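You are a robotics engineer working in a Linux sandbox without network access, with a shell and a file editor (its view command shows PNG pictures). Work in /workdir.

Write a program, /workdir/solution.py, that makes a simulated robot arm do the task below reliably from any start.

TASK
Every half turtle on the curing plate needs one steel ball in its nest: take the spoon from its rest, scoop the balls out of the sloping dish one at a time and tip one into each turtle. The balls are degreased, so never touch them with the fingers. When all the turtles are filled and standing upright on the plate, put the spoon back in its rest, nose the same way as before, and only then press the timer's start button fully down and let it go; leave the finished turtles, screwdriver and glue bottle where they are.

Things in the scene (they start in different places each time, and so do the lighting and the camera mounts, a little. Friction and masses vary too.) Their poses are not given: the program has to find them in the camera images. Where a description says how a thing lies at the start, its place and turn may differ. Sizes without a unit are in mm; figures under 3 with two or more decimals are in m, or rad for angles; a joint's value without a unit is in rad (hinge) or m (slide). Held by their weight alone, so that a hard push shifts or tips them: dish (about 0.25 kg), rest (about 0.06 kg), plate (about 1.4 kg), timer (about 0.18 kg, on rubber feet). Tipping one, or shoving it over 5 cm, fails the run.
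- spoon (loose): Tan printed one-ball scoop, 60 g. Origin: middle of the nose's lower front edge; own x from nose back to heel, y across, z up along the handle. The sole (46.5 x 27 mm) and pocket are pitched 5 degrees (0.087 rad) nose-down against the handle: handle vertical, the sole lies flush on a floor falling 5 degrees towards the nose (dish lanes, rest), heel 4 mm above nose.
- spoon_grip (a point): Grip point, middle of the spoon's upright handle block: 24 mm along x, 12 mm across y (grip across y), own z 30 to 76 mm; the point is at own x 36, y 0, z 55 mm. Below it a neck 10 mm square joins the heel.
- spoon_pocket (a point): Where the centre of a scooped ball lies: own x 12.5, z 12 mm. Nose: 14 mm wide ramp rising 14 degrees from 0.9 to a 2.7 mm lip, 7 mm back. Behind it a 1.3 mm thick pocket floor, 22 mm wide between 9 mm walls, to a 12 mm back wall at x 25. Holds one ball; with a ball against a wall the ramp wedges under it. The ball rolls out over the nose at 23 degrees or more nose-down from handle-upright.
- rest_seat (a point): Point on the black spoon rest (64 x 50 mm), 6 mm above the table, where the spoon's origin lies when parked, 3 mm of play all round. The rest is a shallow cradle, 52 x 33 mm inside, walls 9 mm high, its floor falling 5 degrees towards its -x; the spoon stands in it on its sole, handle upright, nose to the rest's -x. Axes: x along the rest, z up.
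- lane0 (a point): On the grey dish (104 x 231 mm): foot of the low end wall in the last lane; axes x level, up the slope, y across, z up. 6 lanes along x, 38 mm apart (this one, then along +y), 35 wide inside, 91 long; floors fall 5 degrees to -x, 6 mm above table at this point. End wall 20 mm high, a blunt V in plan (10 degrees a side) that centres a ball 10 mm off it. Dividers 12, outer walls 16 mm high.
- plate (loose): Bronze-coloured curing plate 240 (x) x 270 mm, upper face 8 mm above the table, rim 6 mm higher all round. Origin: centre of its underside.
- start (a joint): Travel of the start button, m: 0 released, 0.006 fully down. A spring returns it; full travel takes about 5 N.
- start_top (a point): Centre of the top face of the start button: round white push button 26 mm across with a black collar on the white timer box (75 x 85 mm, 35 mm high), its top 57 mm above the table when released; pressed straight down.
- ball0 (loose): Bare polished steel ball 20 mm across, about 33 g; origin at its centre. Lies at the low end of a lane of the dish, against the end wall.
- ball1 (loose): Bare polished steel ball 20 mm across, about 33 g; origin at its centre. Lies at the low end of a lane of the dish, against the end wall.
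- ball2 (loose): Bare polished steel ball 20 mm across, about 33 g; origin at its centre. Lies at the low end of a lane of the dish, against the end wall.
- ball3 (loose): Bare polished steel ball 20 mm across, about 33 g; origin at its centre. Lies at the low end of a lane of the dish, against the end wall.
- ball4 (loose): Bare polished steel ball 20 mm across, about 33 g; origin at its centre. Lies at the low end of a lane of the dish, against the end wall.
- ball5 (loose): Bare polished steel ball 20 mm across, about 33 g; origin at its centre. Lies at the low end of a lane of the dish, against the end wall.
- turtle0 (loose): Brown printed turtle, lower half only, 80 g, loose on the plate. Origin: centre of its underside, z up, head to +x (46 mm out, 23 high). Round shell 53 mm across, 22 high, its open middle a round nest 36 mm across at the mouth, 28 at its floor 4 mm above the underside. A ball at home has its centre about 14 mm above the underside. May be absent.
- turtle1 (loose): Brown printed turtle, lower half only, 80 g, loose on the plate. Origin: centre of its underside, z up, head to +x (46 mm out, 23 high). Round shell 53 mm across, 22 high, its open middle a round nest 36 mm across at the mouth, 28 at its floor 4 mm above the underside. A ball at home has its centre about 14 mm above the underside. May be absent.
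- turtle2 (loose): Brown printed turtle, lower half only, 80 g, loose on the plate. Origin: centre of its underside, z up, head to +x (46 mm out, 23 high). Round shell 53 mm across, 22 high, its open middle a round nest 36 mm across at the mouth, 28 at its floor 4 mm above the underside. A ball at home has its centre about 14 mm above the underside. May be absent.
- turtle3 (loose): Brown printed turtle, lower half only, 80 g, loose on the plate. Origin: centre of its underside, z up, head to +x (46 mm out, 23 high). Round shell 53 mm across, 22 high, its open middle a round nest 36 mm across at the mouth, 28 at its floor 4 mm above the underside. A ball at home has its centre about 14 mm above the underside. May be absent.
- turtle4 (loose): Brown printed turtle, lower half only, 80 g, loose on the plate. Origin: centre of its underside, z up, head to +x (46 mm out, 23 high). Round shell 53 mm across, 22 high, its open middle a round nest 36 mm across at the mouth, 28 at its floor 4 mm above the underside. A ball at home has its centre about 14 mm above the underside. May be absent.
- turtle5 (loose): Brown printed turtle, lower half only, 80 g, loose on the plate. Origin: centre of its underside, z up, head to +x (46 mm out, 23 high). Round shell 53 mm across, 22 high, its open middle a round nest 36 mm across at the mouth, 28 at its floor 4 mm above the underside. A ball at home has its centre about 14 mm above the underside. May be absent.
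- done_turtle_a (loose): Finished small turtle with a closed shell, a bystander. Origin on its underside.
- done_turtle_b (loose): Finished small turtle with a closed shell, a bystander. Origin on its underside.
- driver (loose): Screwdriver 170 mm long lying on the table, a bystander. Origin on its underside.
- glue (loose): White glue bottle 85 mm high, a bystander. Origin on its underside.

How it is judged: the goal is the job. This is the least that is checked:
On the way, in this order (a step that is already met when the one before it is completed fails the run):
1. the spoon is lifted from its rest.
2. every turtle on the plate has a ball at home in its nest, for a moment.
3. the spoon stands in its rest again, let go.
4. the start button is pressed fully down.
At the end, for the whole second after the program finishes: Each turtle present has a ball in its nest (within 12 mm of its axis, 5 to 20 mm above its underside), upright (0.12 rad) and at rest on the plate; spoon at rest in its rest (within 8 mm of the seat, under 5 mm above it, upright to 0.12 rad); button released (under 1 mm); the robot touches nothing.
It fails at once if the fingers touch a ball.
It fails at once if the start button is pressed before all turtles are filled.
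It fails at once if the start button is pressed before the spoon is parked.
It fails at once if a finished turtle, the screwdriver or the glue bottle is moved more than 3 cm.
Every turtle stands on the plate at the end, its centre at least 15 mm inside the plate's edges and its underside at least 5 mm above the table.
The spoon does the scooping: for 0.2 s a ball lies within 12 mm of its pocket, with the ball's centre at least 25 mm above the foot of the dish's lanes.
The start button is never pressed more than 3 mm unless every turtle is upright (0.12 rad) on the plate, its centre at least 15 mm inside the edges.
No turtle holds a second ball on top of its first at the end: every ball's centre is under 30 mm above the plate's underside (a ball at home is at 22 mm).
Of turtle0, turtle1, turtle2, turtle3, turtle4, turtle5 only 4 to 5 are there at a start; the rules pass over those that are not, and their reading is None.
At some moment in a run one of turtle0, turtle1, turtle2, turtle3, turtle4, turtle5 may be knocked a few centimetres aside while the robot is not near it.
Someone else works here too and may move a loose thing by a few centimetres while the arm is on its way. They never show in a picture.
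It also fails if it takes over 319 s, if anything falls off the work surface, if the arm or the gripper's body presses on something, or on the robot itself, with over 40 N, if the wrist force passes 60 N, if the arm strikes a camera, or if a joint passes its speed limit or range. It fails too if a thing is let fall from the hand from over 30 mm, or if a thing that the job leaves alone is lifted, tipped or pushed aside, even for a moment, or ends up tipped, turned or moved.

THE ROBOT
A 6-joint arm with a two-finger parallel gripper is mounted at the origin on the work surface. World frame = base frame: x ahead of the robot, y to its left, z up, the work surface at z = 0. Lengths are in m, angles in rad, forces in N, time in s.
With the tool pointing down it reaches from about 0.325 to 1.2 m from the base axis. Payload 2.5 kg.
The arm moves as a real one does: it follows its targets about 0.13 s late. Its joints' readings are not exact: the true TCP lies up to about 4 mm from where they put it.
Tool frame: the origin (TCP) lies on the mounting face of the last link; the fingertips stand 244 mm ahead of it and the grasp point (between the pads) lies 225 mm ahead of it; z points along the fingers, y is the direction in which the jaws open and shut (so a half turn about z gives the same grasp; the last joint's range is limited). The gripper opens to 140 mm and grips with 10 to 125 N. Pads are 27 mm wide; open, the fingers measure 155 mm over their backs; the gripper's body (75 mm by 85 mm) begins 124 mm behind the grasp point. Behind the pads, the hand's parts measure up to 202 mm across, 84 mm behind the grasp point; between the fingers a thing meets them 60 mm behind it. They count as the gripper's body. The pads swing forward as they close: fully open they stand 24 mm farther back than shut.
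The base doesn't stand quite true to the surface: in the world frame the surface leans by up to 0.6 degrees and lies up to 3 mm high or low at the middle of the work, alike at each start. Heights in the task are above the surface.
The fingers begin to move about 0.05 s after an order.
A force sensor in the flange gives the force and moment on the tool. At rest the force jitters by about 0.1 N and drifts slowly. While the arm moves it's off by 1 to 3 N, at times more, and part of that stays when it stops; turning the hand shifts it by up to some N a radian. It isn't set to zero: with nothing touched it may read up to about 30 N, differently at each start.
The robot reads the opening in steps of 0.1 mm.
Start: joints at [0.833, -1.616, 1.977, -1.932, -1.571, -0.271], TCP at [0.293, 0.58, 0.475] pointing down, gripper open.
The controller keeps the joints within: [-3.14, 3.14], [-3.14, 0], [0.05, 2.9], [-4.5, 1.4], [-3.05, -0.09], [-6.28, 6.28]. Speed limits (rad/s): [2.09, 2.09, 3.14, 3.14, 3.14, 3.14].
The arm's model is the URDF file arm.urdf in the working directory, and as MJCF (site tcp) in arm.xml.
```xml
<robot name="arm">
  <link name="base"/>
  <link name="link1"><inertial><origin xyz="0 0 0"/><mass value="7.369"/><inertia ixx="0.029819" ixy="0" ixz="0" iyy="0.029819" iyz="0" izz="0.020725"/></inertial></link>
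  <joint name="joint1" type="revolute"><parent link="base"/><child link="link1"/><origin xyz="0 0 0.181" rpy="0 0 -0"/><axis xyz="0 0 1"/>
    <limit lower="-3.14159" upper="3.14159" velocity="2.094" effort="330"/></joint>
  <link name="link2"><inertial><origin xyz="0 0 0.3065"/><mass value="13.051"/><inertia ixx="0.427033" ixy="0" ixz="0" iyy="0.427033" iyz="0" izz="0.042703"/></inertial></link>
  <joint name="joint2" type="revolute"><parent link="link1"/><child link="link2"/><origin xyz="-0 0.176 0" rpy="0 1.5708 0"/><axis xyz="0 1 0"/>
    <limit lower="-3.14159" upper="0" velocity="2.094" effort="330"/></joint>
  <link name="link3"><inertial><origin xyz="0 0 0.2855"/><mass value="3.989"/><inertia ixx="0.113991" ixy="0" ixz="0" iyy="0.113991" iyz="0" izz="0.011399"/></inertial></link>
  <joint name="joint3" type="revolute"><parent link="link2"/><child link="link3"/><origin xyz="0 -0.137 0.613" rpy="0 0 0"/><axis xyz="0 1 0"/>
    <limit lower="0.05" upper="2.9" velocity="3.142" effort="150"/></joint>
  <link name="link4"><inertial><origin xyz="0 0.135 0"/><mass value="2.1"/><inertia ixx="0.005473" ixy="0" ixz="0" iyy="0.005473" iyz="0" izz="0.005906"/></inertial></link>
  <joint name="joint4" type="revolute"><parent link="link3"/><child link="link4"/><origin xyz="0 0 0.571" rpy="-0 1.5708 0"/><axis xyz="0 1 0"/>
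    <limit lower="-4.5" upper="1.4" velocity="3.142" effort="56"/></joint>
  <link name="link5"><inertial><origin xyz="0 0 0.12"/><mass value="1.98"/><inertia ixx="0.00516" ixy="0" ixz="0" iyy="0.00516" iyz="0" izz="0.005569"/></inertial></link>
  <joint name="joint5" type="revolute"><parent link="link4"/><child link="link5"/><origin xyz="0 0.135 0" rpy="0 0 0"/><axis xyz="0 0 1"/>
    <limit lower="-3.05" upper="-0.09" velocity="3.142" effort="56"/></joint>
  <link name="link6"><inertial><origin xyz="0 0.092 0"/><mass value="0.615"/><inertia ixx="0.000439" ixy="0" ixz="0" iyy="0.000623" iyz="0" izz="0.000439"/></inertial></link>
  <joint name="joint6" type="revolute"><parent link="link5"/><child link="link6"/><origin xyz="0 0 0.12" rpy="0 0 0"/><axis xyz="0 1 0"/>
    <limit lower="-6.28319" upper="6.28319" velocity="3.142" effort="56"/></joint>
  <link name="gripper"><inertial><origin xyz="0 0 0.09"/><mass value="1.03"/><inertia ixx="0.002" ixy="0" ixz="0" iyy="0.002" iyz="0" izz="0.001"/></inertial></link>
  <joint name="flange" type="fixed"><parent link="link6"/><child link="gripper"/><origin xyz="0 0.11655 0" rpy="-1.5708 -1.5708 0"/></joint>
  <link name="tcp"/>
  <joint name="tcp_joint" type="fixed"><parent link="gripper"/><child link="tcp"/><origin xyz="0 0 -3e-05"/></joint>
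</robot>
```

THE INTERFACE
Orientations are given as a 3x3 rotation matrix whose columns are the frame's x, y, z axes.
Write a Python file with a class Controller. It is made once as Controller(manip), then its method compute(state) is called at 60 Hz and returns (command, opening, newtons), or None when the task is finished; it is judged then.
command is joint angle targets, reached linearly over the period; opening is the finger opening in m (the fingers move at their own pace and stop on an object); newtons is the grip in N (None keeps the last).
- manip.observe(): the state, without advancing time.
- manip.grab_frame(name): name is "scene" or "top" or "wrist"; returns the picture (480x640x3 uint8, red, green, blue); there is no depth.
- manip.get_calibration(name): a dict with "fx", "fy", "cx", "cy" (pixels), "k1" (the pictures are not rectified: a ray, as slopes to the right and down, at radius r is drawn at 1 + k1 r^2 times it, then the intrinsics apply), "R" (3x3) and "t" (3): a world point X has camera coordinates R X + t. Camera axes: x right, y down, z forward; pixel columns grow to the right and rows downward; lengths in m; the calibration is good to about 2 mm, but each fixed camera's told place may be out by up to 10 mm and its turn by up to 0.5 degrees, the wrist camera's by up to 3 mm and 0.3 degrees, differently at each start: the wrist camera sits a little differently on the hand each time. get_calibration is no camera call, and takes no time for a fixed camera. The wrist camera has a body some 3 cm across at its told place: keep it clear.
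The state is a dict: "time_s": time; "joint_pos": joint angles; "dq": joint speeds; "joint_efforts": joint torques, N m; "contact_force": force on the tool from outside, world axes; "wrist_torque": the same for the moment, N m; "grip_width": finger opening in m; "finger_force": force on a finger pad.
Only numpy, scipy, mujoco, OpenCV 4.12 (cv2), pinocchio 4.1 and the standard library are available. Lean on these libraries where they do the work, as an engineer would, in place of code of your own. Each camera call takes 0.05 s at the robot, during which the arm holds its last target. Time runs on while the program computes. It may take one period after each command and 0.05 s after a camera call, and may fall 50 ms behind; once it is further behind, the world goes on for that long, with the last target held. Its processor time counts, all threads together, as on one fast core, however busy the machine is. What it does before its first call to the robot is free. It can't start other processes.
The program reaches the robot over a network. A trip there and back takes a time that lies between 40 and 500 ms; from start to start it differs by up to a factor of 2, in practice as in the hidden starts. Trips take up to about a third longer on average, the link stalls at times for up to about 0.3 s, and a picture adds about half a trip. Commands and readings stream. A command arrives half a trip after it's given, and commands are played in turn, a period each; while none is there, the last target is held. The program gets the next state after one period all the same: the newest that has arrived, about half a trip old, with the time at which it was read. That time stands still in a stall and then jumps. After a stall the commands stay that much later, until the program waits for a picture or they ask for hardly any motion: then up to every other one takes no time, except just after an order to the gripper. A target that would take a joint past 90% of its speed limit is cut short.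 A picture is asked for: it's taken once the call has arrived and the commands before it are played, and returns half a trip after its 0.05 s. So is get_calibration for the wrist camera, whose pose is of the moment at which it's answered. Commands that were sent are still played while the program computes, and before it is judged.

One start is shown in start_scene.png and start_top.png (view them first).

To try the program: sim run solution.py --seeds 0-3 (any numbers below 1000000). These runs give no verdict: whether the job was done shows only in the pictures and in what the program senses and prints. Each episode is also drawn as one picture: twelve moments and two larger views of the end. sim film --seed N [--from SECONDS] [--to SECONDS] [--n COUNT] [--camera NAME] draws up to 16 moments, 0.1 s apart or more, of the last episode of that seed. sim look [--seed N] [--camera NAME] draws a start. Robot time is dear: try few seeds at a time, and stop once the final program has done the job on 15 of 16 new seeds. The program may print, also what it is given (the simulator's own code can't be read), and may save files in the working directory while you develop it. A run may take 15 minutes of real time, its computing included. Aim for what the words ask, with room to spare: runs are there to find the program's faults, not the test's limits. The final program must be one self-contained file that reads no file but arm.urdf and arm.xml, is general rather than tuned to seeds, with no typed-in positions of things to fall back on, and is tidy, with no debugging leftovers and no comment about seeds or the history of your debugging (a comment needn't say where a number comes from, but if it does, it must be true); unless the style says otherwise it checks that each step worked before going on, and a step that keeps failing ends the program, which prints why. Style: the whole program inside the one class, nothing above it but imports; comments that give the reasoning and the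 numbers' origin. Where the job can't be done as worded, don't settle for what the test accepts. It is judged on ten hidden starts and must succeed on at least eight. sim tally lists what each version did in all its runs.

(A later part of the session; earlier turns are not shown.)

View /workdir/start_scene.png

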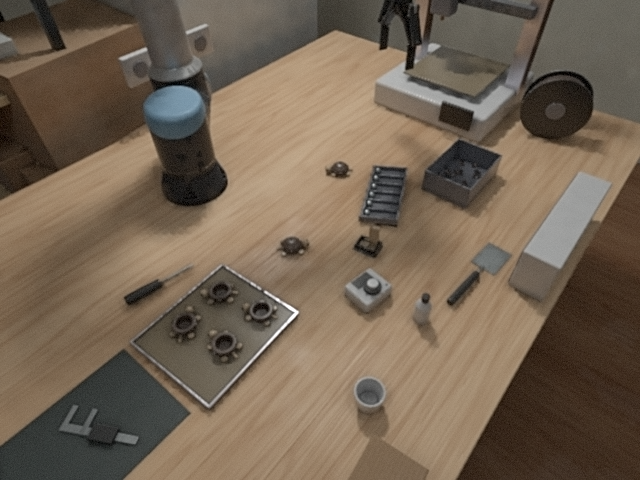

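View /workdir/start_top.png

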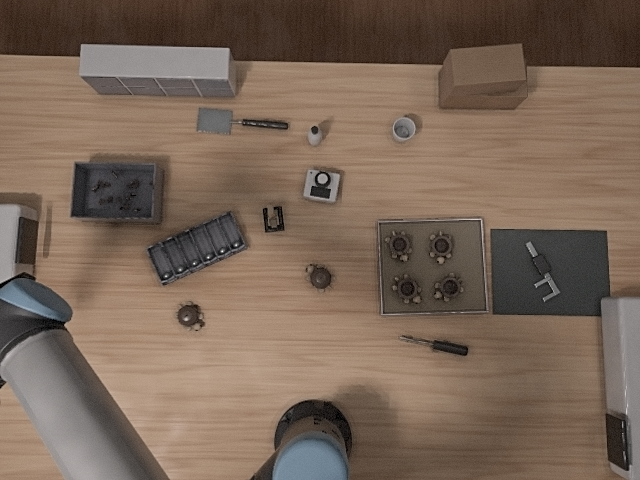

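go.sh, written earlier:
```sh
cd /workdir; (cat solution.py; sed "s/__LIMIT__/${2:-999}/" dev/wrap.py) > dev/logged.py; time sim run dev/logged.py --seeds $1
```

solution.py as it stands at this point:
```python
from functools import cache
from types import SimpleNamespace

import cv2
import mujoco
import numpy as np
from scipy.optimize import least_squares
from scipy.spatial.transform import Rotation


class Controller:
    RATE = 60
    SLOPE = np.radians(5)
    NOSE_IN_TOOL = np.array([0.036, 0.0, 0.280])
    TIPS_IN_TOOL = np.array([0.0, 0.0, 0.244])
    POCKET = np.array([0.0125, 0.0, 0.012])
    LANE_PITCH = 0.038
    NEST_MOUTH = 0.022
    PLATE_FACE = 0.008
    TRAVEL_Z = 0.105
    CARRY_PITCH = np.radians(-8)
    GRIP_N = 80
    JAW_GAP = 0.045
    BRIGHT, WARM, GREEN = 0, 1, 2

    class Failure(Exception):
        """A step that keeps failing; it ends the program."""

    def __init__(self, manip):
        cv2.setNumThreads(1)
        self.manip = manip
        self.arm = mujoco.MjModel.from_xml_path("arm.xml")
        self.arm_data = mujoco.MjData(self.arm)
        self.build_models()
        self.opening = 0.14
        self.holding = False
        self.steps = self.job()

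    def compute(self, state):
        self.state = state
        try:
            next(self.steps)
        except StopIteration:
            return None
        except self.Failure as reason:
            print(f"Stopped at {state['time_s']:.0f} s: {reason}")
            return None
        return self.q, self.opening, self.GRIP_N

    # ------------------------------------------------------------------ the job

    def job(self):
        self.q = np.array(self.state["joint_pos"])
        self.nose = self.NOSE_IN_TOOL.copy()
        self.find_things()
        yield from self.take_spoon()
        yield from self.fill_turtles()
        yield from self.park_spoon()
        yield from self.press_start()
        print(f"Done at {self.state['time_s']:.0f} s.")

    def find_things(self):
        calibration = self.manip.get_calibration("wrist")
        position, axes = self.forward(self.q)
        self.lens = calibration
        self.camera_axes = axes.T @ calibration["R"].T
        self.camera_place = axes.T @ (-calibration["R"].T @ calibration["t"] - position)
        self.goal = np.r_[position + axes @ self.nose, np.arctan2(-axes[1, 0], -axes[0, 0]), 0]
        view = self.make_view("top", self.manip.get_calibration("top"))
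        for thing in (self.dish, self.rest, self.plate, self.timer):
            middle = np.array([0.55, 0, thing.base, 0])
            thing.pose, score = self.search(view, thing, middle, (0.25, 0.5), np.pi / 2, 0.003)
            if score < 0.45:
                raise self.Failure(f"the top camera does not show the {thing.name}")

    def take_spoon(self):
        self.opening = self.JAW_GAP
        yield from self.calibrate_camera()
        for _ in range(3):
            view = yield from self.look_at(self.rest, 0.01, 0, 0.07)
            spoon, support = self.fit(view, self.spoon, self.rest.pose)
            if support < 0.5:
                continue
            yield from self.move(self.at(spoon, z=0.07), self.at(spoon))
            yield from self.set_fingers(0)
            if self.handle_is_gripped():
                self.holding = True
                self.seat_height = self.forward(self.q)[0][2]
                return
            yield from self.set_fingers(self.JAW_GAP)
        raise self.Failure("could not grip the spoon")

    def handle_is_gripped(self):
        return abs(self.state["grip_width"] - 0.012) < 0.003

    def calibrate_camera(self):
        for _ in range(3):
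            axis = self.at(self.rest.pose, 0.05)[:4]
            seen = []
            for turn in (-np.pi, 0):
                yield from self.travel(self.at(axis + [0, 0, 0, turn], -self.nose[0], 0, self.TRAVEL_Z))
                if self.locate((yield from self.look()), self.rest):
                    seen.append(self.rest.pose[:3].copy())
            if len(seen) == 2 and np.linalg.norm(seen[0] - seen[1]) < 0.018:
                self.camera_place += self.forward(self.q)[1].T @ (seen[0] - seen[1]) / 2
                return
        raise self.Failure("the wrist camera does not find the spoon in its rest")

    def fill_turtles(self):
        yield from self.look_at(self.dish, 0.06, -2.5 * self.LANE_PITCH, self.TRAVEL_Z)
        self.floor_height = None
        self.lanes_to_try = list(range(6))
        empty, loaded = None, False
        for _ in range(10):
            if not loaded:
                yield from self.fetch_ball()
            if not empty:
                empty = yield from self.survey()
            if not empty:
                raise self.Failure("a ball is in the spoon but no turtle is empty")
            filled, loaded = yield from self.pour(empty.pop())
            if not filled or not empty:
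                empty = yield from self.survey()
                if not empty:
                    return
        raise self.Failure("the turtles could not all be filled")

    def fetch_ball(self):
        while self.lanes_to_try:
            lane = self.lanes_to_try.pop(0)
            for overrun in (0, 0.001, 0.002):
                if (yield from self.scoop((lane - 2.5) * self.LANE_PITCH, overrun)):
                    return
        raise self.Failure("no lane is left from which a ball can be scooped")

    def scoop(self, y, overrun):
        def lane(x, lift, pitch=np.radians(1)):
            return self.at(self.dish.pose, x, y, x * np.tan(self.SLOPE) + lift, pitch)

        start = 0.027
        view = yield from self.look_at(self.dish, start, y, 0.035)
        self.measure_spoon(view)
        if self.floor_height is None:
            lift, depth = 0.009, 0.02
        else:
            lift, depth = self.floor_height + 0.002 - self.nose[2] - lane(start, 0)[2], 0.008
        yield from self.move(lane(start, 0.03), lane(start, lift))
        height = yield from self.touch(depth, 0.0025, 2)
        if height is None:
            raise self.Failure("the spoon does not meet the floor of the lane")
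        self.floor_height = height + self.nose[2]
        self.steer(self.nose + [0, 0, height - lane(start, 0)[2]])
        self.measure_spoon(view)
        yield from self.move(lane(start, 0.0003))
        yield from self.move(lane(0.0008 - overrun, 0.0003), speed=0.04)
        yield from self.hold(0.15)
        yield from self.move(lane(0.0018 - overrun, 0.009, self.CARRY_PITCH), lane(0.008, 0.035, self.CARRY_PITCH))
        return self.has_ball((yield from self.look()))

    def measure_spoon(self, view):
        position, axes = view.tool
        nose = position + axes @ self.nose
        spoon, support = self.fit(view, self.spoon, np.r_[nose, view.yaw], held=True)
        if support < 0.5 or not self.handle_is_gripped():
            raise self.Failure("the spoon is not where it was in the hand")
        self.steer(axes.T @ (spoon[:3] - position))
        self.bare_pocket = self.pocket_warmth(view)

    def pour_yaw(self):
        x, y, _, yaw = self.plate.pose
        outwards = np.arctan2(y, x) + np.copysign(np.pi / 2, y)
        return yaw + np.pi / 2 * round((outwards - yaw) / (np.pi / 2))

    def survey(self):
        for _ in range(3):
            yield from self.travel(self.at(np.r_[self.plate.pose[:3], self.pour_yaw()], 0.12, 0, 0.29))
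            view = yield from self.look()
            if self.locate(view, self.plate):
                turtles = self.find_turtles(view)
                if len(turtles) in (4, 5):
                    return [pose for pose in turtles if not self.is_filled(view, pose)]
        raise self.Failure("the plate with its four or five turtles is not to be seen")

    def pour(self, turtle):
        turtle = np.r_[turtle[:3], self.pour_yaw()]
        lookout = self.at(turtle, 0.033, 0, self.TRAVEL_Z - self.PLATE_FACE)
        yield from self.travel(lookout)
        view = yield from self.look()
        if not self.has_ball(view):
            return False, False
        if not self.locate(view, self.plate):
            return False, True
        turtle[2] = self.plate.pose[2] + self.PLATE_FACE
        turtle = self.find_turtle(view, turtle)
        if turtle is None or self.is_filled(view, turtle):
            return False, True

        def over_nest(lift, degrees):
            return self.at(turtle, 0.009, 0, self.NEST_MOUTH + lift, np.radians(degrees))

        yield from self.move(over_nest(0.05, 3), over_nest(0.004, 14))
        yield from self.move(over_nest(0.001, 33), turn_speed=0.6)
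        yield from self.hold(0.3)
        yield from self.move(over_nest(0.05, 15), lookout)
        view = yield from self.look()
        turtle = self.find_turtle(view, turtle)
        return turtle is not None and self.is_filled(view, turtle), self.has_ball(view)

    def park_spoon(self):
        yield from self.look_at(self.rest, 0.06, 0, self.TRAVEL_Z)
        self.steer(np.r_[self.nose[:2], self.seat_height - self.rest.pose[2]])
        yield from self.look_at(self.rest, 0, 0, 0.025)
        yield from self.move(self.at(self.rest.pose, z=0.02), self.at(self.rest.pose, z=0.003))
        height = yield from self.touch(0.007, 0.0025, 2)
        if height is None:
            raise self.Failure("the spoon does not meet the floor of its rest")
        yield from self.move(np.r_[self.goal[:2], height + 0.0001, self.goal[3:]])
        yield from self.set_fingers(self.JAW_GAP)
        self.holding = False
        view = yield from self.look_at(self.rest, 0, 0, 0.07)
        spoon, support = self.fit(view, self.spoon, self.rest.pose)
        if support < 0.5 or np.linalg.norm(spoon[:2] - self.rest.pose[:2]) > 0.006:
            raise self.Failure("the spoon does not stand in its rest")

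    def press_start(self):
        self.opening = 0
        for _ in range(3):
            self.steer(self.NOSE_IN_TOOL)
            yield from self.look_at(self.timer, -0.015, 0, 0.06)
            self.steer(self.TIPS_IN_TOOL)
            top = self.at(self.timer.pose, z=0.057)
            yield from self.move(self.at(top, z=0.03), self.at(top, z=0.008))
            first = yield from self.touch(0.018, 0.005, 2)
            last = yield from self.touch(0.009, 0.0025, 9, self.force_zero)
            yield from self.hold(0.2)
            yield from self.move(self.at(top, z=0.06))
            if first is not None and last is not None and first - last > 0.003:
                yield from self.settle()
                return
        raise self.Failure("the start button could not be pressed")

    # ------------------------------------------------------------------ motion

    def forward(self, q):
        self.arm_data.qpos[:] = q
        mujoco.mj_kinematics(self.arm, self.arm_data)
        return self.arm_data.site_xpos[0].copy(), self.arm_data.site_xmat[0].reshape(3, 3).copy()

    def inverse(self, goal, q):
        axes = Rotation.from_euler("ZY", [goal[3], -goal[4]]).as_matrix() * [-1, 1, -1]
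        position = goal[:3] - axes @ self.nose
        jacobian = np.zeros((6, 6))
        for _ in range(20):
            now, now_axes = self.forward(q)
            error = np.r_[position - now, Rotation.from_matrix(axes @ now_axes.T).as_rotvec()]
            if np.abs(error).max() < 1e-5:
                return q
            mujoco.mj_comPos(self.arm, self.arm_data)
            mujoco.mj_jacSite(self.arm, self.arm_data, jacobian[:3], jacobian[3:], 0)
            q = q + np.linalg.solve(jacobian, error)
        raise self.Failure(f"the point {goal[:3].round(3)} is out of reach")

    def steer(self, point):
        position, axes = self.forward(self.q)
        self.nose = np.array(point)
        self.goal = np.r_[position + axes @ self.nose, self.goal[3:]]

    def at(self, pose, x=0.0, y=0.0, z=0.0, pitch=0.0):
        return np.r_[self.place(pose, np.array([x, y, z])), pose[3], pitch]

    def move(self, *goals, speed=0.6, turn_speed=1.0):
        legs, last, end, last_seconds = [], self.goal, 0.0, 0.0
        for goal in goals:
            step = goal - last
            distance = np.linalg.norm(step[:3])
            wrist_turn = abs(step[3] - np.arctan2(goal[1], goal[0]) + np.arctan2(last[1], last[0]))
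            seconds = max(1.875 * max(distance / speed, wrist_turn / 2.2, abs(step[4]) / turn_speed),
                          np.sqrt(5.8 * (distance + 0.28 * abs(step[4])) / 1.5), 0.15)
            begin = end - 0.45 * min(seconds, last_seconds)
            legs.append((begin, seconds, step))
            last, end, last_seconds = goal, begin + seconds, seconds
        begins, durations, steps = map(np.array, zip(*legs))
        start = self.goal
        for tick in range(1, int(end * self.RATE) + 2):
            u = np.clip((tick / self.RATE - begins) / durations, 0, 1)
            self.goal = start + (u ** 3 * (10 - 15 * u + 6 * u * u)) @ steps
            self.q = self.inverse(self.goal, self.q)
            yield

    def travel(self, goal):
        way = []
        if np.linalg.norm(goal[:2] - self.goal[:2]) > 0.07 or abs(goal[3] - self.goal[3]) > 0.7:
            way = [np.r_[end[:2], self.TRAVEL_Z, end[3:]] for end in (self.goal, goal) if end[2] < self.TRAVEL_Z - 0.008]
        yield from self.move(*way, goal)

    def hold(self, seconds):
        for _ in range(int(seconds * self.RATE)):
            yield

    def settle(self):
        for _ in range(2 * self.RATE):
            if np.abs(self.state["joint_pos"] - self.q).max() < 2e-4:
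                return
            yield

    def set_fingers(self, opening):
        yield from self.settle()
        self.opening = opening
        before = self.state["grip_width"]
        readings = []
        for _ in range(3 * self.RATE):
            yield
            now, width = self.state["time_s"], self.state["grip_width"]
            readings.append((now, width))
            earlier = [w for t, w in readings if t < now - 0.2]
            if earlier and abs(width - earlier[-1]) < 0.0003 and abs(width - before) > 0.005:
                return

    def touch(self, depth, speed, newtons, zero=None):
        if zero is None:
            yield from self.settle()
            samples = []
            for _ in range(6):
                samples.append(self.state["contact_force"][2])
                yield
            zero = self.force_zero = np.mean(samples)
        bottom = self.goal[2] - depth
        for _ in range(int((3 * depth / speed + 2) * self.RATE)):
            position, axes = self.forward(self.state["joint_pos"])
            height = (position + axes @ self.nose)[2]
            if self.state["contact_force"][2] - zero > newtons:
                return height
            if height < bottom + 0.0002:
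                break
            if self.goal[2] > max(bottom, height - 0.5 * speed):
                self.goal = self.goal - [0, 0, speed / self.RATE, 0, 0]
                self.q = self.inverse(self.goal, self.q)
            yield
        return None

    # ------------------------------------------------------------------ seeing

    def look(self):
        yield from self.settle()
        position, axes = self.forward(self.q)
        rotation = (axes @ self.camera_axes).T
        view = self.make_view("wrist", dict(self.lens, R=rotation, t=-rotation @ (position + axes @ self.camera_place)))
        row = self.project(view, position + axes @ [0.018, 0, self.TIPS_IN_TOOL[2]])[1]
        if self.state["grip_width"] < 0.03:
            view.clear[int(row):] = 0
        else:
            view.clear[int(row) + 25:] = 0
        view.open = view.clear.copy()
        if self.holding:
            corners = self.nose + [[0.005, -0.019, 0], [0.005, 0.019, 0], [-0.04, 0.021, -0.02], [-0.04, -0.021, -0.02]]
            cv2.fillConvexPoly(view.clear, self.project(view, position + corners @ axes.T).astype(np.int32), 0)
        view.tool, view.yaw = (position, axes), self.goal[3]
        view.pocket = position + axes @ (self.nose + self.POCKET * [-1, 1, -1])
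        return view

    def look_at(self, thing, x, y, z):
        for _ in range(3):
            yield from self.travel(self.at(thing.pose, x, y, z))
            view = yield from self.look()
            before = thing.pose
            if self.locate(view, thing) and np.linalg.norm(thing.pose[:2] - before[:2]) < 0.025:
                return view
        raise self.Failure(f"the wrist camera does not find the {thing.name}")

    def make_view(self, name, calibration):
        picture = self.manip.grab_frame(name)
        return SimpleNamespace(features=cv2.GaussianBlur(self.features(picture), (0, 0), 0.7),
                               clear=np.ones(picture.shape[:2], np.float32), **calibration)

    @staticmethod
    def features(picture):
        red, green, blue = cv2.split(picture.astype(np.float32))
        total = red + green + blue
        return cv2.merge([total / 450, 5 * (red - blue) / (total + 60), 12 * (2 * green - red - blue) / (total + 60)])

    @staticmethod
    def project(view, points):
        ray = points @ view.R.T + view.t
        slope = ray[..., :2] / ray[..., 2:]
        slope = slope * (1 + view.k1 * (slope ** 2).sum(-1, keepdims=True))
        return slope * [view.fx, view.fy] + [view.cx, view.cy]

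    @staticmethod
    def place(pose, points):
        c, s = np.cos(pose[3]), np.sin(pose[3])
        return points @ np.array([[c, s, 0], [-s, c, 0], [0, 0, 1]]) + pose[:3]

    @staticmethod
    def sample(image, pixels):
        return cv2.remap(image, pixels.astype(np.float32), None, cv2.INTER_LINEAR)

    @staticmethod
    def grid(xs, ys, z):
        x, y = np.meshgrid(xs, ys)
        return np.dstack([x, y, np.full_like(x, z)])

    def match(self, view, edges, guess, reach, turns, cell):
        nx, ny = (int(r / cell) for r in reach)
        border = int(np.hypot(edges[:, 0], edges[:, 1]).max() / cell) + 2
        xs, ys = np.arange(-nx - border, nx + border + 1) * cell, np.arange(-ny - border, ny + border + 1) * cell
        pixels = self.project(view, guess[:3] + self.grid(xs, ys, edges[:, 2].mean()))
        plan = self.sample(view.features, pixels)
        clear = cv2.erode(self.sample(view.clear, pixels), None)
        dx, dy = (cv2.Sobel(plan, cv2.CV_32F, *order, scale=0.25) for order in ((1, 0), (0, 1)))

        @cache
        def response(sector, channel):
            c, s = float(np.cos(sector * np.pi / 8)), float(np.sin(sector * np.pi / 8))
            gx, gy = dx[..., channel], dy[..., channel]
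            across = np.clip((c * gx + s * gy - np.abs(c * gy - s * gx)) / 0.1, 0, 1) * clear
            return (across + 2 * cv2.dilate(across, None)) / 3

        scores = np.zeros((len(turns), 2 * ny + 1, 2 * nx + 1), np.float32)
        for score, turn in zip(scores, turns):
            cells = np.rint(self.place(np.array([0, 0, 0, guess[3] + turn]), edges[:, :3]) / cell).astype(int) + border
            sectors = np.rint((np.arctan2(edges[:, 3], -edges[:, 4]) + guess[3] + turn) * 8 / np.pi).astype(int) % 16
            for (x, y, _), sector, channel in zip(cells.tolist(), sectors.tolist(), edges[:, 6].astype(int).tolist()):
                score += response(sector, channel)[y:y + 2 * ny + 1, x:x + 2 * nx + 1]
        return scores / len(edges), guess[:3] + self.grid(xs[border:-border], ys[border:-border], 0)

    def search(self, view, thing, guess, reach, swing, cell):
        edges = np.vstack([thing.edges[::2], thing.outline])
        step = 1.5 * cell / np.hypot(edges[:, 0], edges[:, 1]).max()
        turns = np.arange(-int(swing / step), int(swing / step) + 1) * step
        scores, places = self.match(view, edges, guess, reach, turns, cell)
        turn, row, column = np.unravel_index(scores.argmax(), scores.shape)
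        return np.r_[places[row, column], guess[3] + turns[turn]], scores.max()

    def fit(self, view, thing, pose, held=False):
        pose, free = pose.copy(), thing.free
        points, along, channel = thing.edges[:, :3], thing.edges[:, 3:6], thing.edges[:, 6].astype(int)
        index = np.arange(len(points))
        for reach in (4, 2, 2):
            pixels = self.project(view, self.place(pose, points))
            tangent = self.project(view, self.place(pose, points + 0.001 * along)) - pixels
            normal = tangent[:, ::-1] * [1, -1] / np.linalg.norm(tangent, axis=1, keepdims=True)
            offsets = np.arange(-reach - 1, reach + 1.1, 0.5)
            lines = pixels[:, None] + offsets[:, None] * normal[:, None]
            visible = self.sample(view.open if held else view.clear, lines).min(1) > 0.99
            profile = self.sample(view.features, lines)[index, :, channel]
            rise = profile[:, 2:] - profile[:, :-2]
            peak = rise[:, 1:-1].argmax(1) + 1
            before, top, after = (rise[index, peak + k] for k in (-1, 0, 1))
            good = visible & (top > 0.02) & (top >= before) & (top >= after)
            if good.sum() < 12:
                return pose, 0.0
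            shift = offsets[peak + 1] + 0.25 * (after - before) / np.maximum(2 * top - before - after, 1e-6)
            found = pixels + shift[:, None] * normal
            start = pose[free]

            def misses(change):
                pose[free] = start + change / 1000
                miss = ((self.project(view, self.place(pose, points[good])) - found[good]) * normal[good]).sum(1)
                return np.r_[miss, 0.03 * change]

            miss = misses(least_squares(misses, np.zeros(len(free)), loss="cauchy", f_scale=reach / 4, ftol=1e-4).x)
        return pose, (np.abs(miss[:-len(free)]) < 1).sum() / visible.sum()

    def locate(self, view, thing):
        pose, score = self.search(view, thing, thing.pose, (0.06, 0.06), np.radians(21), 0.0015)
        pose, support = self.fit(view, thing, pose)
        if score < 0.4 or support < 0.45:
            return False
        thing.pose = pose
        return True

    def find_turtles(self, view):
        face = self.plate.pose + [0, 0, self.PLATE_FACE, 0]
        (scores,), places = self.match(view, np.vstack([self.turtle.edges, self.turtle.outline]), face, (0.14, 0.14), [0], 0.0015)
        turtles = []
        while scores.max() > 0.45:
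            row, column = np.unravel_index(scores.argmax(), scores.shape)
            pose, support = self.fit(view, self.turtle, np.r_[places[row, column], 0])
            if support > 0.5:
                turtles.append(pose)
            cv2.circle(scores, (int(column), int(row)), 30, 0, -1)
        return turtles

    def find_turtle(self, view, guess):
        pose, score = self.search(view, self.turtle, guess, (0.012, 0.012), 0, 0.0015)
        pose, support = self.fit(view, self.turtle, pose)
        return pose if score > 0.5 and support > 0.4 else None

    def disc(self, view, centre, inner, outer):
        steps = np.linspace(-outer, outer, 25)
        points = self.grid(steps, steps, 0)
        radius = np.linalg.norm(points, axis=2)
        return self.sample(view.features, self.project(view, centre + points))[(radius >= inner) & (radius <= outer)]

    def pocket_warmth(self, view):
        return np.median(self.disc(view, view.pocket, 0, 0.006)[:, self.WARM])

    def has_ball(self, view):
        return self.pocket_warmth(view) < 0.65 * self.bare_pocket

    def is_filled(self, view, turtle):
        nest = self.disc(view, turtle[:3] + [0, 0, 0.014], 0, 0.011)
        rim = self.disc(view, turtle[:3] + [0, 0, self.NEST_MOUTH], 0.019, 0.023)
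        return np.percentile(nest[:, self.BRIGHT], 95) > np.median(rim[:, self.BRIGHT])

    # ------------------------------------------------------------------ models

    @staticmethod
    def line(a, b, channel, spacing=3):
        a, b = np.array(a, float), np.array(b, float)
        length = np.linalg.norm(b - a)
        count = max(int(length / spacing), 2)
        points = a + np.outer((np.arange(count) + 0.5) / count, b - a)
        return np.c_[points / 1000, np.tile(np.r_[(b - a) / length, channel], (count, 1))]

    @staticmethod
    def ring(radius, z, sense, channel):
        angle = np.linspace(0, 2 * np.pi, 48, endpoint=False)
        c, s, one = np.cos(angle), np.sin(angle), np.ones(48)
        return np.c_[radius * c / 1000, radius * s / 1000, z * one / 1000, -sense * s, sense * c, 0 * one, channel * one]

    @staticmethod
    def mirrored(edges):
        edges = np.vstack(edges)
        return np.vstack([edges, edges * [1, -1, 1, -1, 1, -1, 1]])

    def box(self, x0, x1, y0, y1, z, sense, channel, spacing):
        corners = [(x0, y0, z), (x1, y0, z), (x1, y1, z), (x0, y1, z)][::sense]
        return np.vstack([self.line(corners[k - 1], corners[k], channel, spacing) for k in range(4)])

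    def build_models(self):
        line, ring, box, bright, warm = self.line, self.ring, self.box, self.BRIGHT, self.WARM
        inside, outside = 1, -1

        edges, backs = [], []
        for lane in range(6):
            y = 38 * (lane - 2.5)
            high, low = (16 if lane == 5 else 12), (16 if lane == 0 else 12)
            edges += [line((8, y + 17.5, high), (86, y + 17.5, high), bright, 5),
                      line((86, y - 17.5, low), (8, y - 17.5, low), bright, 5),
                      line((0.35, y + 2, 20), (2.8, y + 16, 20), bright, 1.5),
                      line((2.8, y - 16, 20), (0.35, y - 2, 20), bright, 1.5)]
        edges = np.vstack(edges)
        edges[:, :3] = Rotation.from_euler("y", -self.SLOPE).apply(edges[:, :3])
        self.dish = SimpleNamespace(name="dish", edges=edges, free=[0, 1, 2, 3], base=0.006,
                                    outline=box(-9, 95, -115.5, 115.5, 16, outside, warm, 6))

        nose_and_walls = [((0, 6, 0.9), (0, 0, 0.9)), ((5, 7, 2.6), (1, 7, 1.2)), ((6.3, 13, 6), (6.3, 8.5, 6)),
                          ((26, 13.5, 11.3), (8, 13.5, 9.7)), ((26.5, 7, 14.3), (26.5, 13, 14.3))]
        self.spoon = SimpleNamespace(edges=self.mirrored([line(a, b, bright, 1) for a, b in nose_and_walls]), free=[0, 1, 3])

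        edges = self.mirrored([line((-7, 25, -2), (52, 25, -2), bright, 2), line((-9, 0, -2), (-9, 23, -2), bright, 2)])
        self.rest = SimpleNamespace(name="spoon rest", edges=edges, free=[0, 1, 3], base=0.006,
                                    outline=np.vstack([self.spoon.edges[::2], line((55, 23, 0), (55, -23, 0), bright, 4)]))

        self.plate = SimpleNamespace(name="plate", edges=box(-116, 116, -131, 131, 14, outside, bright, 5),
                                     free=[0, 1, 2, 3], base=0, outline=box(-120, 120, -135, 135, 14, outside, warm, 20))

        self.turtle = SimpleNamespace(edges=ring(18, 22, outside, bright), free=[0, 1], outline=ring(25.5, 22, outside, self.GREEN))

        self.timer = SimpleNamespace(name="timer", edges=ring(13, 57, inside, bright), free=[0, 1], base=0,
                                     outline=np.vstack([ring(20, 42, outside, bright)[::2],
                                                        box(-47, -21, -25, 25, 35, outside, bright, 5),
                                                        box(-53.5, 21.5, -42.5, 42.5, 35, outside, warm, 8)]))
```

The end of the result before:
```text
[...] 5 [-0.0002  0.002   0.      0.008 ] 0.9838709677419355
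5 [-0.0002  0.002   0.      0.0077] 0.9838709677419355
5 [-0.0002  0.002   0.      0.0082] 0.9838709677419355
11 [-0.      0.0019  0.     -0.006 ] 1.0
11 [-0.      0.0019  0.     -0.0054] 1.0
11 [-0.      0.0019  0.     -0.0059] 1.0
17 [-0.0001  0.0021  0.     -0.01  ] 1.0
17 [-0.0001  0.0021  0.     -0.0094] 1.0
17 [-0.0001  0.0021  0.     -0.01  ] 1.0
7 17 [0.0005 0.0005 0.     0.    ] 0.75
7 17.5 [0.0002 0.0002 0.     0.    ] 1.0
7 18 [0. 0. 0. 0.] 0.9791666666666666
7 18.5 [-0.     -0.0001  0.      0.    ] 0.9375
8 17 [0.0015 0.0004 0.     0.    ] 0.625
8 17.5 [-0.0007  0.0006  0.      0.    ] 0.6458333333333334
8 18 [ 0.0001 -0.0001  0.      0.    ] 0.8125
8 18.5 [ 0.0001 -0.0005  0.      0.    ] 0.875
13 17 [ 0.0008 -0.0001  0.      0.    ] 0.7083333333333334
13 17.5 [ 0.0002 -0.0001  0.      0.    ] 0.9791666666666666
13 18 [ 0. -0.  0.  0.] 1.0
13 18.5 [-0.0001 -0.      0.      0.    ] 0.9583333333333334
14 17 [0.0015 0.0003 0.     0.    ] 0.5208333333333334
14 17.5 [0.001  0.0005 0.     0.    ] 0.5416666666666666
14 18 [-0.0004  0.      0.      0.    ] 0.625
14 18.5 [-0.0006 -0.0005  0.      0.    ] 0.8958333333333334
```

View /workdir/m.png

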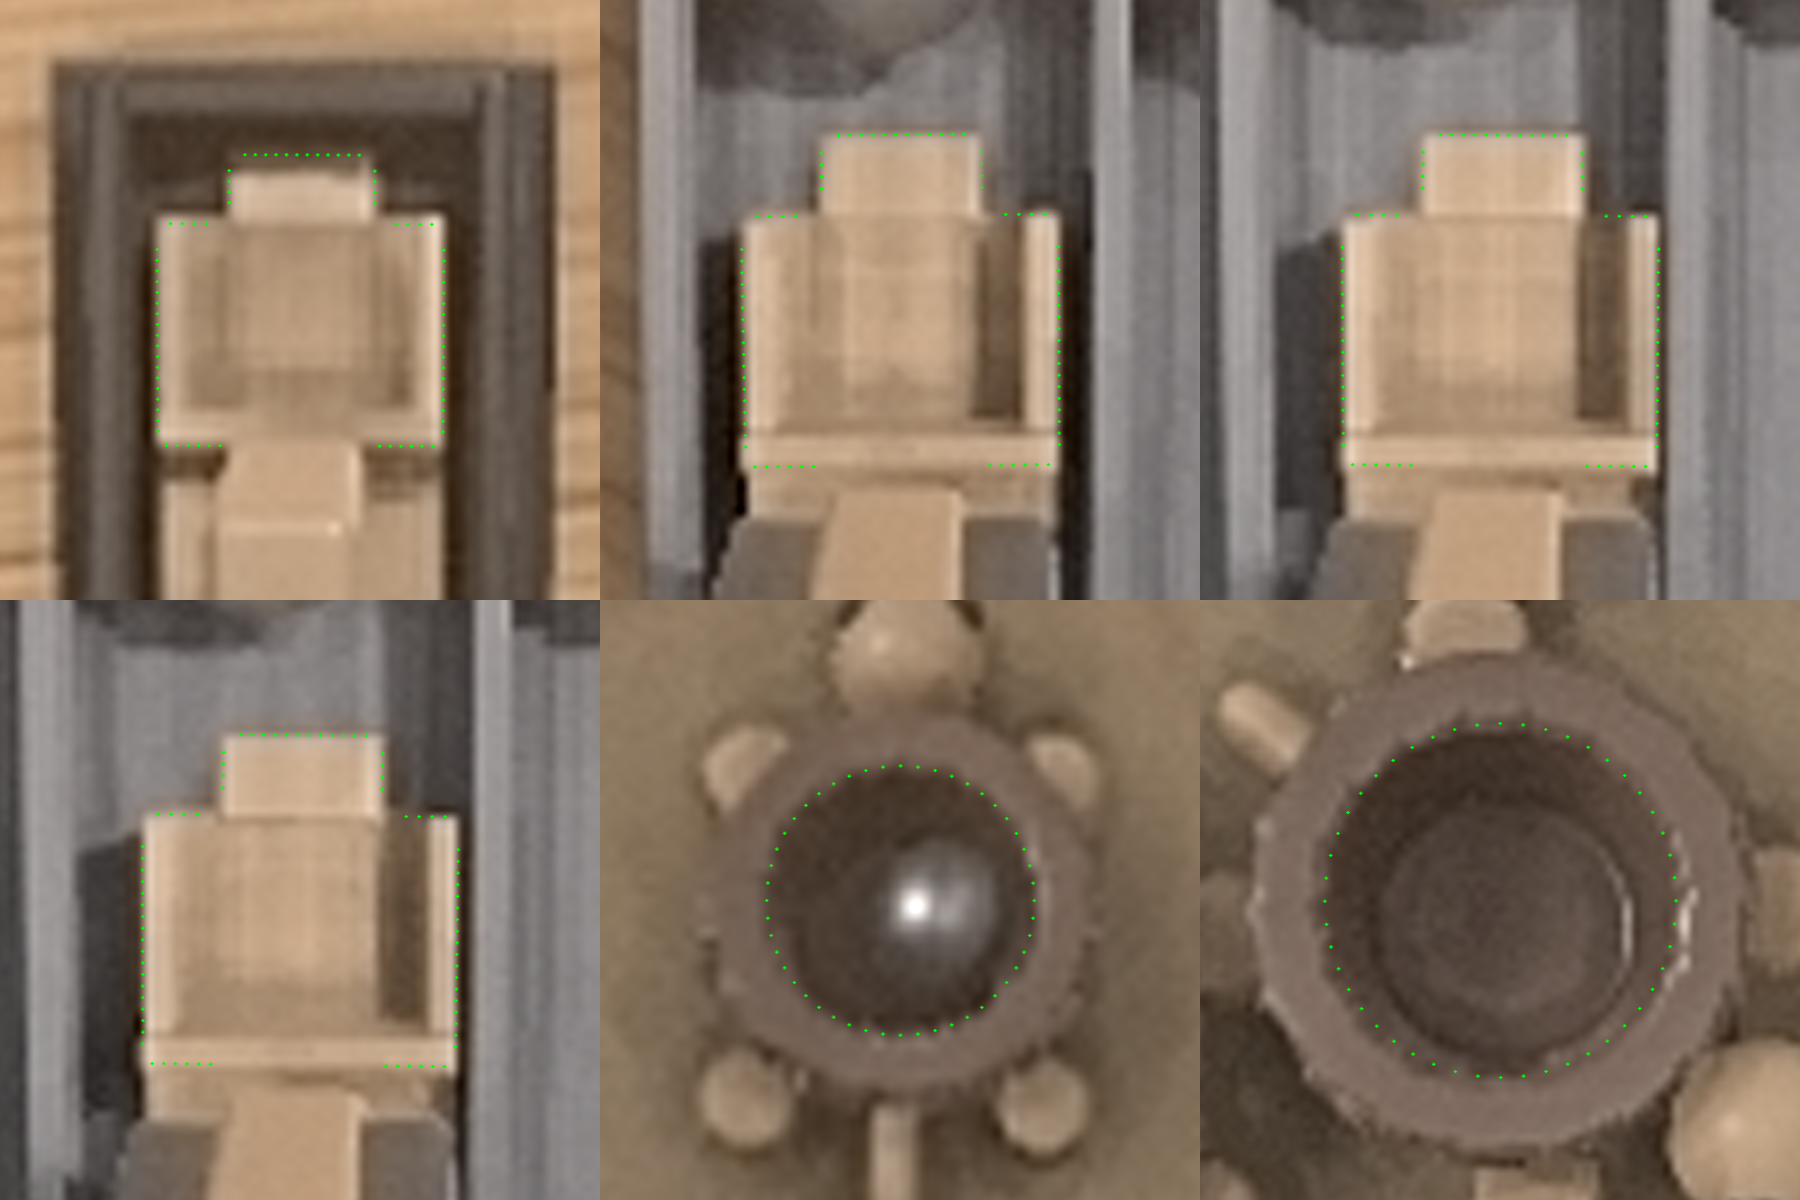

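```bash
cd /workdir; python - <<'E'
s=open('solution.py').read()
s=s.replace("        self.steer(np.r_[self.nose[:2], self.seat_height - self.rest.pose[2]])\n","")
s=s.replace("    def park_spoon(self):\n","    def park_spoon(self):\n        self.rest.pose[2] = self.seat_height - self.nose[2]\n").replace("ring(18, 22","ring(18.4, 22")
open('solution.py','w').write(s)
E
bash dev/go.sh 2; cat $(ls -t d/*.txt|head -1)
```

```text
seed 2: ran (97.62 s, 1.27 s of it while the program computed)
  peaks (forces smoothed over 0.04 s; joint_speed as a share of its limit): {'wrist_N': 32.42, 'joint_speed': 0.7}; upsets: ['turtle4 knocked at 47.8 s']
  printed:
    Stopped at 96 s: the wrist camera does not find the spoon rest
    log 505.999
seed 2 drawn, picture: /workdir/pics/film_4_2.png
1 run
   0.0    2 grab
   0.0    6 grabbed
   0.0    6 VIEW 0 find_things nose [ 36.   0. 280.]
   0.0    9   search dish [ 0.589 -0.222  0.006  0.061] 0.9196
   0.0    9   search rest [ 0.577   0.027   0.006  -0.0765] 0.8775
   0.0   10   search plate [ 0.637   0.21    0.     -0.1292] 0.9506
   0.0   10   search timer [0.445  0.018  0.     0.1368] 0.9475
   4.0   26 grab
   4.0   29 grabbed
   4.0   29 VIEW 1 take_spoon nose [ 36.   0. 280.]
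   4.0   29   search rest [ 0.583   0.027   0.006  -0.0382] 0.5834
   4.0   29   fit rest [ 0.5832  0.0276  0.006  -0.0631] 0.7551
   7.4   44 grab
   7.4   45 grabbed
   7.4   45 VIEW 2 take_spoon nose [ 36.   0. 280.]
   7.4   45   search rest [ 0.5697  0.0306  0.006  -0.0631] 0.9058
   7.4   45   fit rest [ 0.5709  0.0311  0.006  -0.0529] 0.9375
   8.4   49 grab
   8.4   51 grabbed
   8.4   51 VIEW 3 take_spoon nose [ 36.   0. 280.]
   8.4   51   search rest [ 0.5769  0.0296  0.006  -0.0912] 0.9218
   8.4   51   fit rest [ 0.5768  0.0294  0.006  -0.0521] 0.7125
   8.4   51   fit spoon [ 0.5765  0.0292  0.006  -0.0562] 0.9474
  12.2   69 grab
  12.2   71 grabbed
  12.2   71 VIEW 4 look_at nose [ 36.   0. 280.]
  12.2   71   search dish [ 0.5905 -0.2205  0.006   0.0457] 0.8781
  12.2   71   fit dish [ 0.5905 -0.2192  0.0039  0.0352] 0.9708
  13.5   76 grab
  13.5   78 grabbed
  13.5   78 VIEW 5 fetch_ball nose [ 36.   0. 280.]
  13.5   78   search dish [ 0.589  -0.2207  0.0039  0.0352] 0.593
  13.5   79   fit dish [ 0.5902 -0.2204  0.0041  0.0369] 0.9798
  13.5   79   fit spoon [ 0.6204 -0.3131  0.0389  0.0298] 1.0
  17.9  101 TOUCH from 0.0155 -> 0.008
  17.9  101   fit spoon [ 0.6205 -0.3131  0.0374  0.0316] 1.0
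  20.6  115 grab
  20.6  117 grabbed
  20.6  117 VIEW 6 fetch_ball nose [ 36.2706   0.0171 281.5628]
  20.6  117   ball True 0.2306 0.5825
  23.6  133 grab
  23.6  135 grabbed
  23.6  135 VIEW 7 survey nose [ 36.2706   0.0171 281.5628]
  23.6  135   search plate [ 0.622   0.225   0.     -0.1421] 0.9125
  23.6  135   fit plate [ 0.6223  0.2239 -0.0041 -0.1404] 1.0
  23.6  135   fit turtle [0.6677 0.1317 0.0039 0.    ] 1.0
  23.6  135   fit turtle [0.5599 0.1518 0.0039 0.    ] 1.0
  23.6  135   fit turtle [0.6713 0.2277 0.0039 0.    ] 0.9167
  23.6  135   fit turtle [0.589  0.3078 0.0039 0.    ] 0.9375
  23.6  135   fit turtle [0.5671 0.2333 0.0039 0.    ] 0.875
  23.6  135   filled False [0.6677 0.1317 0.0039 0.    ]
  23.6  135   filled False [0.5599 0.1518 0.0039 0.    ]
  23.6  135   filled False [0.6713 0.2277 0.0039 0.    ]
  23.6  135   filled False [0.589  0.3078 0.0039 0.    ]
  23.6  135   filled False [0.5671 0.2333 0.0039 0.    ]
  25.2  143 grab
  25.2  144 grabbed
  25.2  144 VIEW 8 pour nose [ 36.2706   0.0171 281.5628]
  25.2  144   ball True 0.219 0.5825
  25.2  144   search plate [ 0.6238  0.2209 -0.0041 -0.1404] 0.6532
  25.2  144   fit plate [ 0.6236  0.2215 -0.0042 -0.1394] 1.0
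  25.2  144   search turtle [0.5686 0.2303 0.0038 1.4304] 0.9918
  25.2  144   fit turtle [0.5687 0.231  0.0038 1.4304] 0.9792
  25.2  144   filled False [0.5687 0.231  0.0038 1.4304]
  29.3  165 grab
  29.3  166 grabbed
  29.3  166 VIEW 9 pour nose [ 36.2706   0.0171 281.5628]
  29.3  166   search turtle [0.5687 0.231  0.0038 1.4304] 0.9988
  29.3  166   fit turtle [0.5686 0.2309 0.0038 1.4304] 1.0
  29.3  166   filled True [0.5686 0.2309 0.0038 1.4304]
  29.3  166   ball False 0.6152 0.5825
  32.2  178 grab
  32.2  179 grabbed
  32.2  179 VIEW 10 fetch_ball nose [ 36.2706   0.0171 281.5628]
  32.2  180   search dish [ 0.5887 -0.2204  0.0041  0.0369] 0.6134
  32.2  180   fit dish [ 0.5898 -0.2201  0.0034  0.0355] 0.9688
  32.2  180   fit spoon [ 0.6189 -0.276   0.0391  0.0439] 1.0
  34.8  190 TOUCH from 0.0085 -> 0.0059
  34.8  190   fit spoon [ 0.6189 -0.276   0.039   0.0446] 1.0
  37.4  204 grab
  37.4  206 grabbed
  37.4  206 VIEW 11 fetch_ball nose [ 36.6574   0.4559 281.668 ]
  37.4  206   ball True 0.203 0.5853
  40.4  218 grab
  40.4  220 grabbed
  40.4  220 VIEW 12 pour nose [ 36.6574   0.4559 281.668 ]
  40.4  220   ball True 0.2143 0.5853
  40.4  220   search plate [ 0.6221  0.2215 -0.0042 -0.1394] 0.5967
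  40.4  220   fit plate [ 0.6225  0.2214 -0.0041 -0.1439] 1.0
  40.4  220   search turtle [0.589  0.3048 0.0039 1.4314] 0.9898
  40.4  220   fit turtle [0.5896 0.3056 0.0039 1.4314] 0.9583
  40.4  220   filled False [0.5896 0.3056 0.0039 1.4314]
  44.6  242 grab
  44.6  244 grabbed
  44.6  244 VIEW 13 pour nose [ 36.6574   0.4559 281.668 ]
  44.6  244   search turtle [0.5896 0.3056 0.0039 1.4314] 0.9919
  44.6  244   fit turtle [0.5895 0.3055 0.0039 1.4314] 0.9583
  44.6  244   filled True [0.5895 0.3055 0.0039 1.4314]
  44.6  244   ball False 0.61 0.5853
  47.5  257 grab
  47.5  259 grabbed
  47.5  259 VIEW 14 fetch_ball nose [ 36.6574   0.4559 281.668 ]
  47.5  259   search dish [ 0.5883 -0.2201  0.0034  0.0355] 0.6197
  47.5  259   fit dish [ 0.5894 -0.2199  0.0029  0.035 ] 0.9635
  47.5  259   fit spoon [ 0.6177 -0.2381  0.0384  0.0402] 1.0
  49.8  271 TOUCH from 0.0078 -> 0.0057
  49.8  271   fit spoon [ 0.6178 -0.2381  0.038   0.0391] 1.0
  52.4  285 grab
  52.4  286 grabbed
  52.4  286 VIEW 15 fetch_ball nose [ 36.3487   0.4181 282.0863]
  52.4  286   ball True 0.1949 0.5845
  54.9  298 grab
  54.9  300 grabbed
  54.9  300 VIEW 16 pour nose [ 36.3487   0.4181 282.0863]
  54.9  300   ball True 0.1906 0.5845
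  54.9  300   search plate [ 0.624   0.2229 -0.0041 -0.1439] 0.6743
  54.9  300   fit plate [ 0.6242  0.2228 -0.0029 -0.1393] 1.0
  54.9  300   search turtle [0.6668 0.2262 0.0051 1.4268] 0.198
  54.9  300   fit turtle [0.6693 0.2255 0.0051 1.4268] 0.25
  56.6  308 grab
  56.6  309 grabbed
  56.6  309 VIEW 17 survey nose [ 36.3487   0.4181 282.0863]
  56.6  309   search plate [ 0.6227  0.2243 -0.0029 -0.1393] 0.9699
  56.6  309   fit plate [ 0.6222  0.2235 -0.004  -0.1405] 1.0
  56.6  310   fit turtle [0.5598 0.1517 0.004  0.    ] 1.0
  56.6  310   fit turtle [0.589  0.3075 0.004  0.    ] 1.0
  56.6  310   fit turtle [0.6676 0.1317 0.004  0.    ] 0.9583
  56.6  310   fit turtle [0.5672 0.2329 0.004  0.    ] 0.8542
  56.6  310   fit turtle [0.6434 0.2622 0.004  0.    ] 1.0
  56.6  310   filled False [0.5598 0.1517 0.004  0.    ]
  56.6  310   filled True [0.589  0.3075 0.004  0.    ]
  56.6  310   filled False [0.6676 0.1317 0.004  0.    ]
  56.6  310   filled True [0.5672 0.2329 0.004  0.    ]
  56.6  310   filled False [0.6434 0.2622 0.004  0.    ]
  58.1  317 grab
  58.1  318 grabbed
  58.1  318 VIEW 18 pour nose [ 36.3487   0.4181 282.0863]
  58.1  318   ball True 0.2118 0.5845
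  58.1  318   search plate [ 0.6267  0.246  -0.004  -0.1405] 0.4966
  58.1  318   fit plate [ 0.6272  0.2479 -0.0032 -0.142 ] 0.7239
  58.1  318   search turtle [0.6449 0.2622 0.0048 1.4303] 0.9751
  58.1  318   fit turtle [0.6447 0.261  0.0048 1.4303] 0.9375
  58.1  318   filled False [0.6447 0.261  0.0048 1.4303]
  62.1  338 grab
  62.1  340 grabbed
  62.1  340 VIEW 19 pour nose [ 36.3487   0.4181 282.0863]
  62.1  340   search turtle [0.6447 0.261  0.0048 1.4303] 0.9781
  62.1  340   fit turtle [0.6446 0.2611 0.0048 1.4303] 1.0
  62.1  340   filled True [0.6446 0.2611 0.0048 1.4303]
  62.1  340   ball False 0.6108 0.5845
  64.7  352 grab
  64.7  354 grabbed
  64.7  354 VIEW 20 fetch_ball nose [ 36.3487   0.4181 282.0863]
  64.7  354   search dish [ 0.5879 -0.2199  0.0029  0.035 ] 0.6172
  64.7  354   fit dish [ 0.5889 -0.2198  0.0023  0.0332] 0.9688
  64.7  354   fit spoon [ 0.6156 -0.2     0.0379  0.039 ] 1.0
  67.0  365 TOUCH from 0.0073 -> 0.0052
  67.0  365   fit spoon [ 0.6156 -0.2     0.0375  0.0387] 1.0
  69.6  378 grab
  69.6  380 grabbed
  69.6  380 VIEW 21 fetch_ball nose [ 36.4053   0.3828 282.5305]
  69.6  380   ball True 0.1865 0.5886
  71.9  391 grab
  71.9  393 grabbed
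  71.9  393 VIEW 22 pour nose [ 36.4053   0.3828 282.5305]
  71.9  393   ball True 0.1955 0.5886
  71.9  393   search plate [ 0.6242  0.2224 -0.0032 -0.1291] 0.4842
  71.9  393   fit plate [ 0.6255  0.2223 -0.0025 -0.1408] 1.0
  71.9  393   search turtle [0.6706 0.1302 0.0055 1.4288] 0.9924
  71.9  393   fit turtle [0.6709 0.1301 0.0055 1.4288] 0.9792
  71.9  393   filled False [0.6709 0.1301 0.0055 1.4288]
  76.0  413 grab
  76.0  415 grabbed
  76.0  415 VIEW 23 pour nose [ 36.4053   0.3828 282.5305]
  76.0  415   search turtle [0.6694 0.1301 0.0055 1.4288] 0.9939
  76.0  415   fit turtle [0.6707 0.1298 0.0055 1.4288] 1.0
  76.0  415   filled True [0.6707 0.1298 0.0055 1.4288]
  76.0  415   ball False 0.6116 0.5886
  78.1  425 grab
  78.1  427 grabbed
  78.1  427 VIEW 24 fetch_ball nose [ 36.4053   0.3828 282.5305]
  78.1  427   search dish [ 0.5874 -0.2198  0.0023  0.0332] 0.6105
  78.1  427   fit dish [ 0.5884 -0.2199  0.0017  0.0333] 0.9688
  78.1  427   fit spoon [ 0.614  -0.1619  0.0373  0.0384] 1.0
  80.3  437 TOUCH from 0.0067 -> 0.0047
  80.3  437   fit spoon [ 0.6141 -0.1619  0.0366  0.0373] 1.0
  83.0  449 grab
  83.0  451 grabbed
  83.0  451 VIEW 25 fetch_ball nose [ 36.3323   0.3986 283.2509]
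  83.0  451   ball True 0.1981 0.587
  85.2  460 grab
  85.2  462 grabbed
  85.2  462 VIEW 26 pour nose [ 36.3323   0.3986 283.2509]
  85.2  462   ball True 0.2158 0.587
  85.2  462   search plate [ 0.624   0.2223 -0.0025 -0.1408] 0.4865
  85.2  463   fit plate [ 0.6249  0.2217 -0.0037 -0.1414] 1.0
  85.2  463   search turtle [0.5628 0.1502 0.0043 1.43  ] 0.9973
  85.2  463   fit turtle [0.5626 0.1496 0.0043 1.43  ] 1.0
  85.2  463   filled False [0.5626 0.1496 0.0043 1.43  ]
  89.2  480 grab
  89.2  482 grabbed
  89.2  482 VIEW 27 pour nose [ 36.3323   0.3986 283.2509]
  89.2  482   search turtle [0.5626 0.1496 0.0043 1.43  ] 0.9992
  89.2  482   fit turtle [0.5625 0.1495 0.0043 1.43  ] 1.0
  89.2  482   filled True [0.5625 0.1495 0.0043 1.43  ]
  89.2  482   ball False 0.611 0.587
  90.9  488 grab
  90.9  490 grabbed
  90.9  490 VIEW 28 survey nose [ 36.3323   0.3986 283.2509]
  90.9  490   search plate [ 0.6219  0.2232 -0.0037 -0.1414] 0.9615
  90.9  490   fit plate [ 0.6222  0.2238 -0.0038 -0.1414] 1.0
  90.9  490   fit turtle [0.6674 0.1317 0.0042 0.    ] 0.875
  90.9  490   fit turtle [0.5597 0.1514 0.0042 0.    ] 0.9167
  90.9  490   fit turtle [0.5891 0.3074 0.0042 0.    ] 0.9792
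  90.9  490   fit turtle [0.6434 0.2622 0.0042 0.    ] 0.8333
  90.9  490   fit turtle [0.5672 0.233  0.0042 0.    ] 0.8958
  90.9  490   filled True [0.6674 0.1317 0.0042 0.    ]
  90.9  490   filled True [0.5597 0.1514 0.0042 0.    ]
  90.9  490   filled True [0.5891 0.3074 0.0042 0.    ]
  90.9  490   filled True [0.6434 0.2622 0.0042 0.    ]
  90.9  490   filled True [0.5672 0.233  0.0042 0.    ]
  92.9  499 grab
  92.9  500 grabbed
  92.9  500 VIEW 29 park_spoon nose [ 36.3323   0.3986 283.2509]
  92.9  501   search rest [ 0.5783  0.0294  0.0027 -0.0521] 0.827
  92.9  501   fit rest [ 0.5774  0.0297  0.0027 -0.0525] 1.0
  94.2  506 grab
  94.2  507 grabbed
  94.2  507 VIEW 30 park_spoon nose [ 36.3323   0.3986 283.2509]
  94.2  508   search rest [ 0.5204  0.0657  0.0027 -0.0907] 0.4444
  94.2  508   fit rest [ 0.5214  0.0676  0.0027 -0.136 ] 0.475
  95.6  513 grab
  95.6  514 grabbed
  95.6  514 VIEW 31 park_spoon nose [ 36.3323   0.3986 283.2509]
  95.6  514   search rest [0.5004 0.1111 0.0027 0.1317] 0.4161
  95.6  515   fit rest [0.4976 0.1089 0.0027 0.132 ] 0.25
  96.0  516 grab
  96.0  517 grabbed
  96.0  517 VIEW 32 park_spoon nose [ 36.3323   0.3986 283.2509]
  96.0  517   search rest [0.5004 0.1111 0.0027 0.1317] 0.4091
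  96.0  517   fit rest [0.4995 0.1094 0.0027 0.1973] 0.2394

real	8m55.455s
user	0m0.062s
sys	0m0.023s
```

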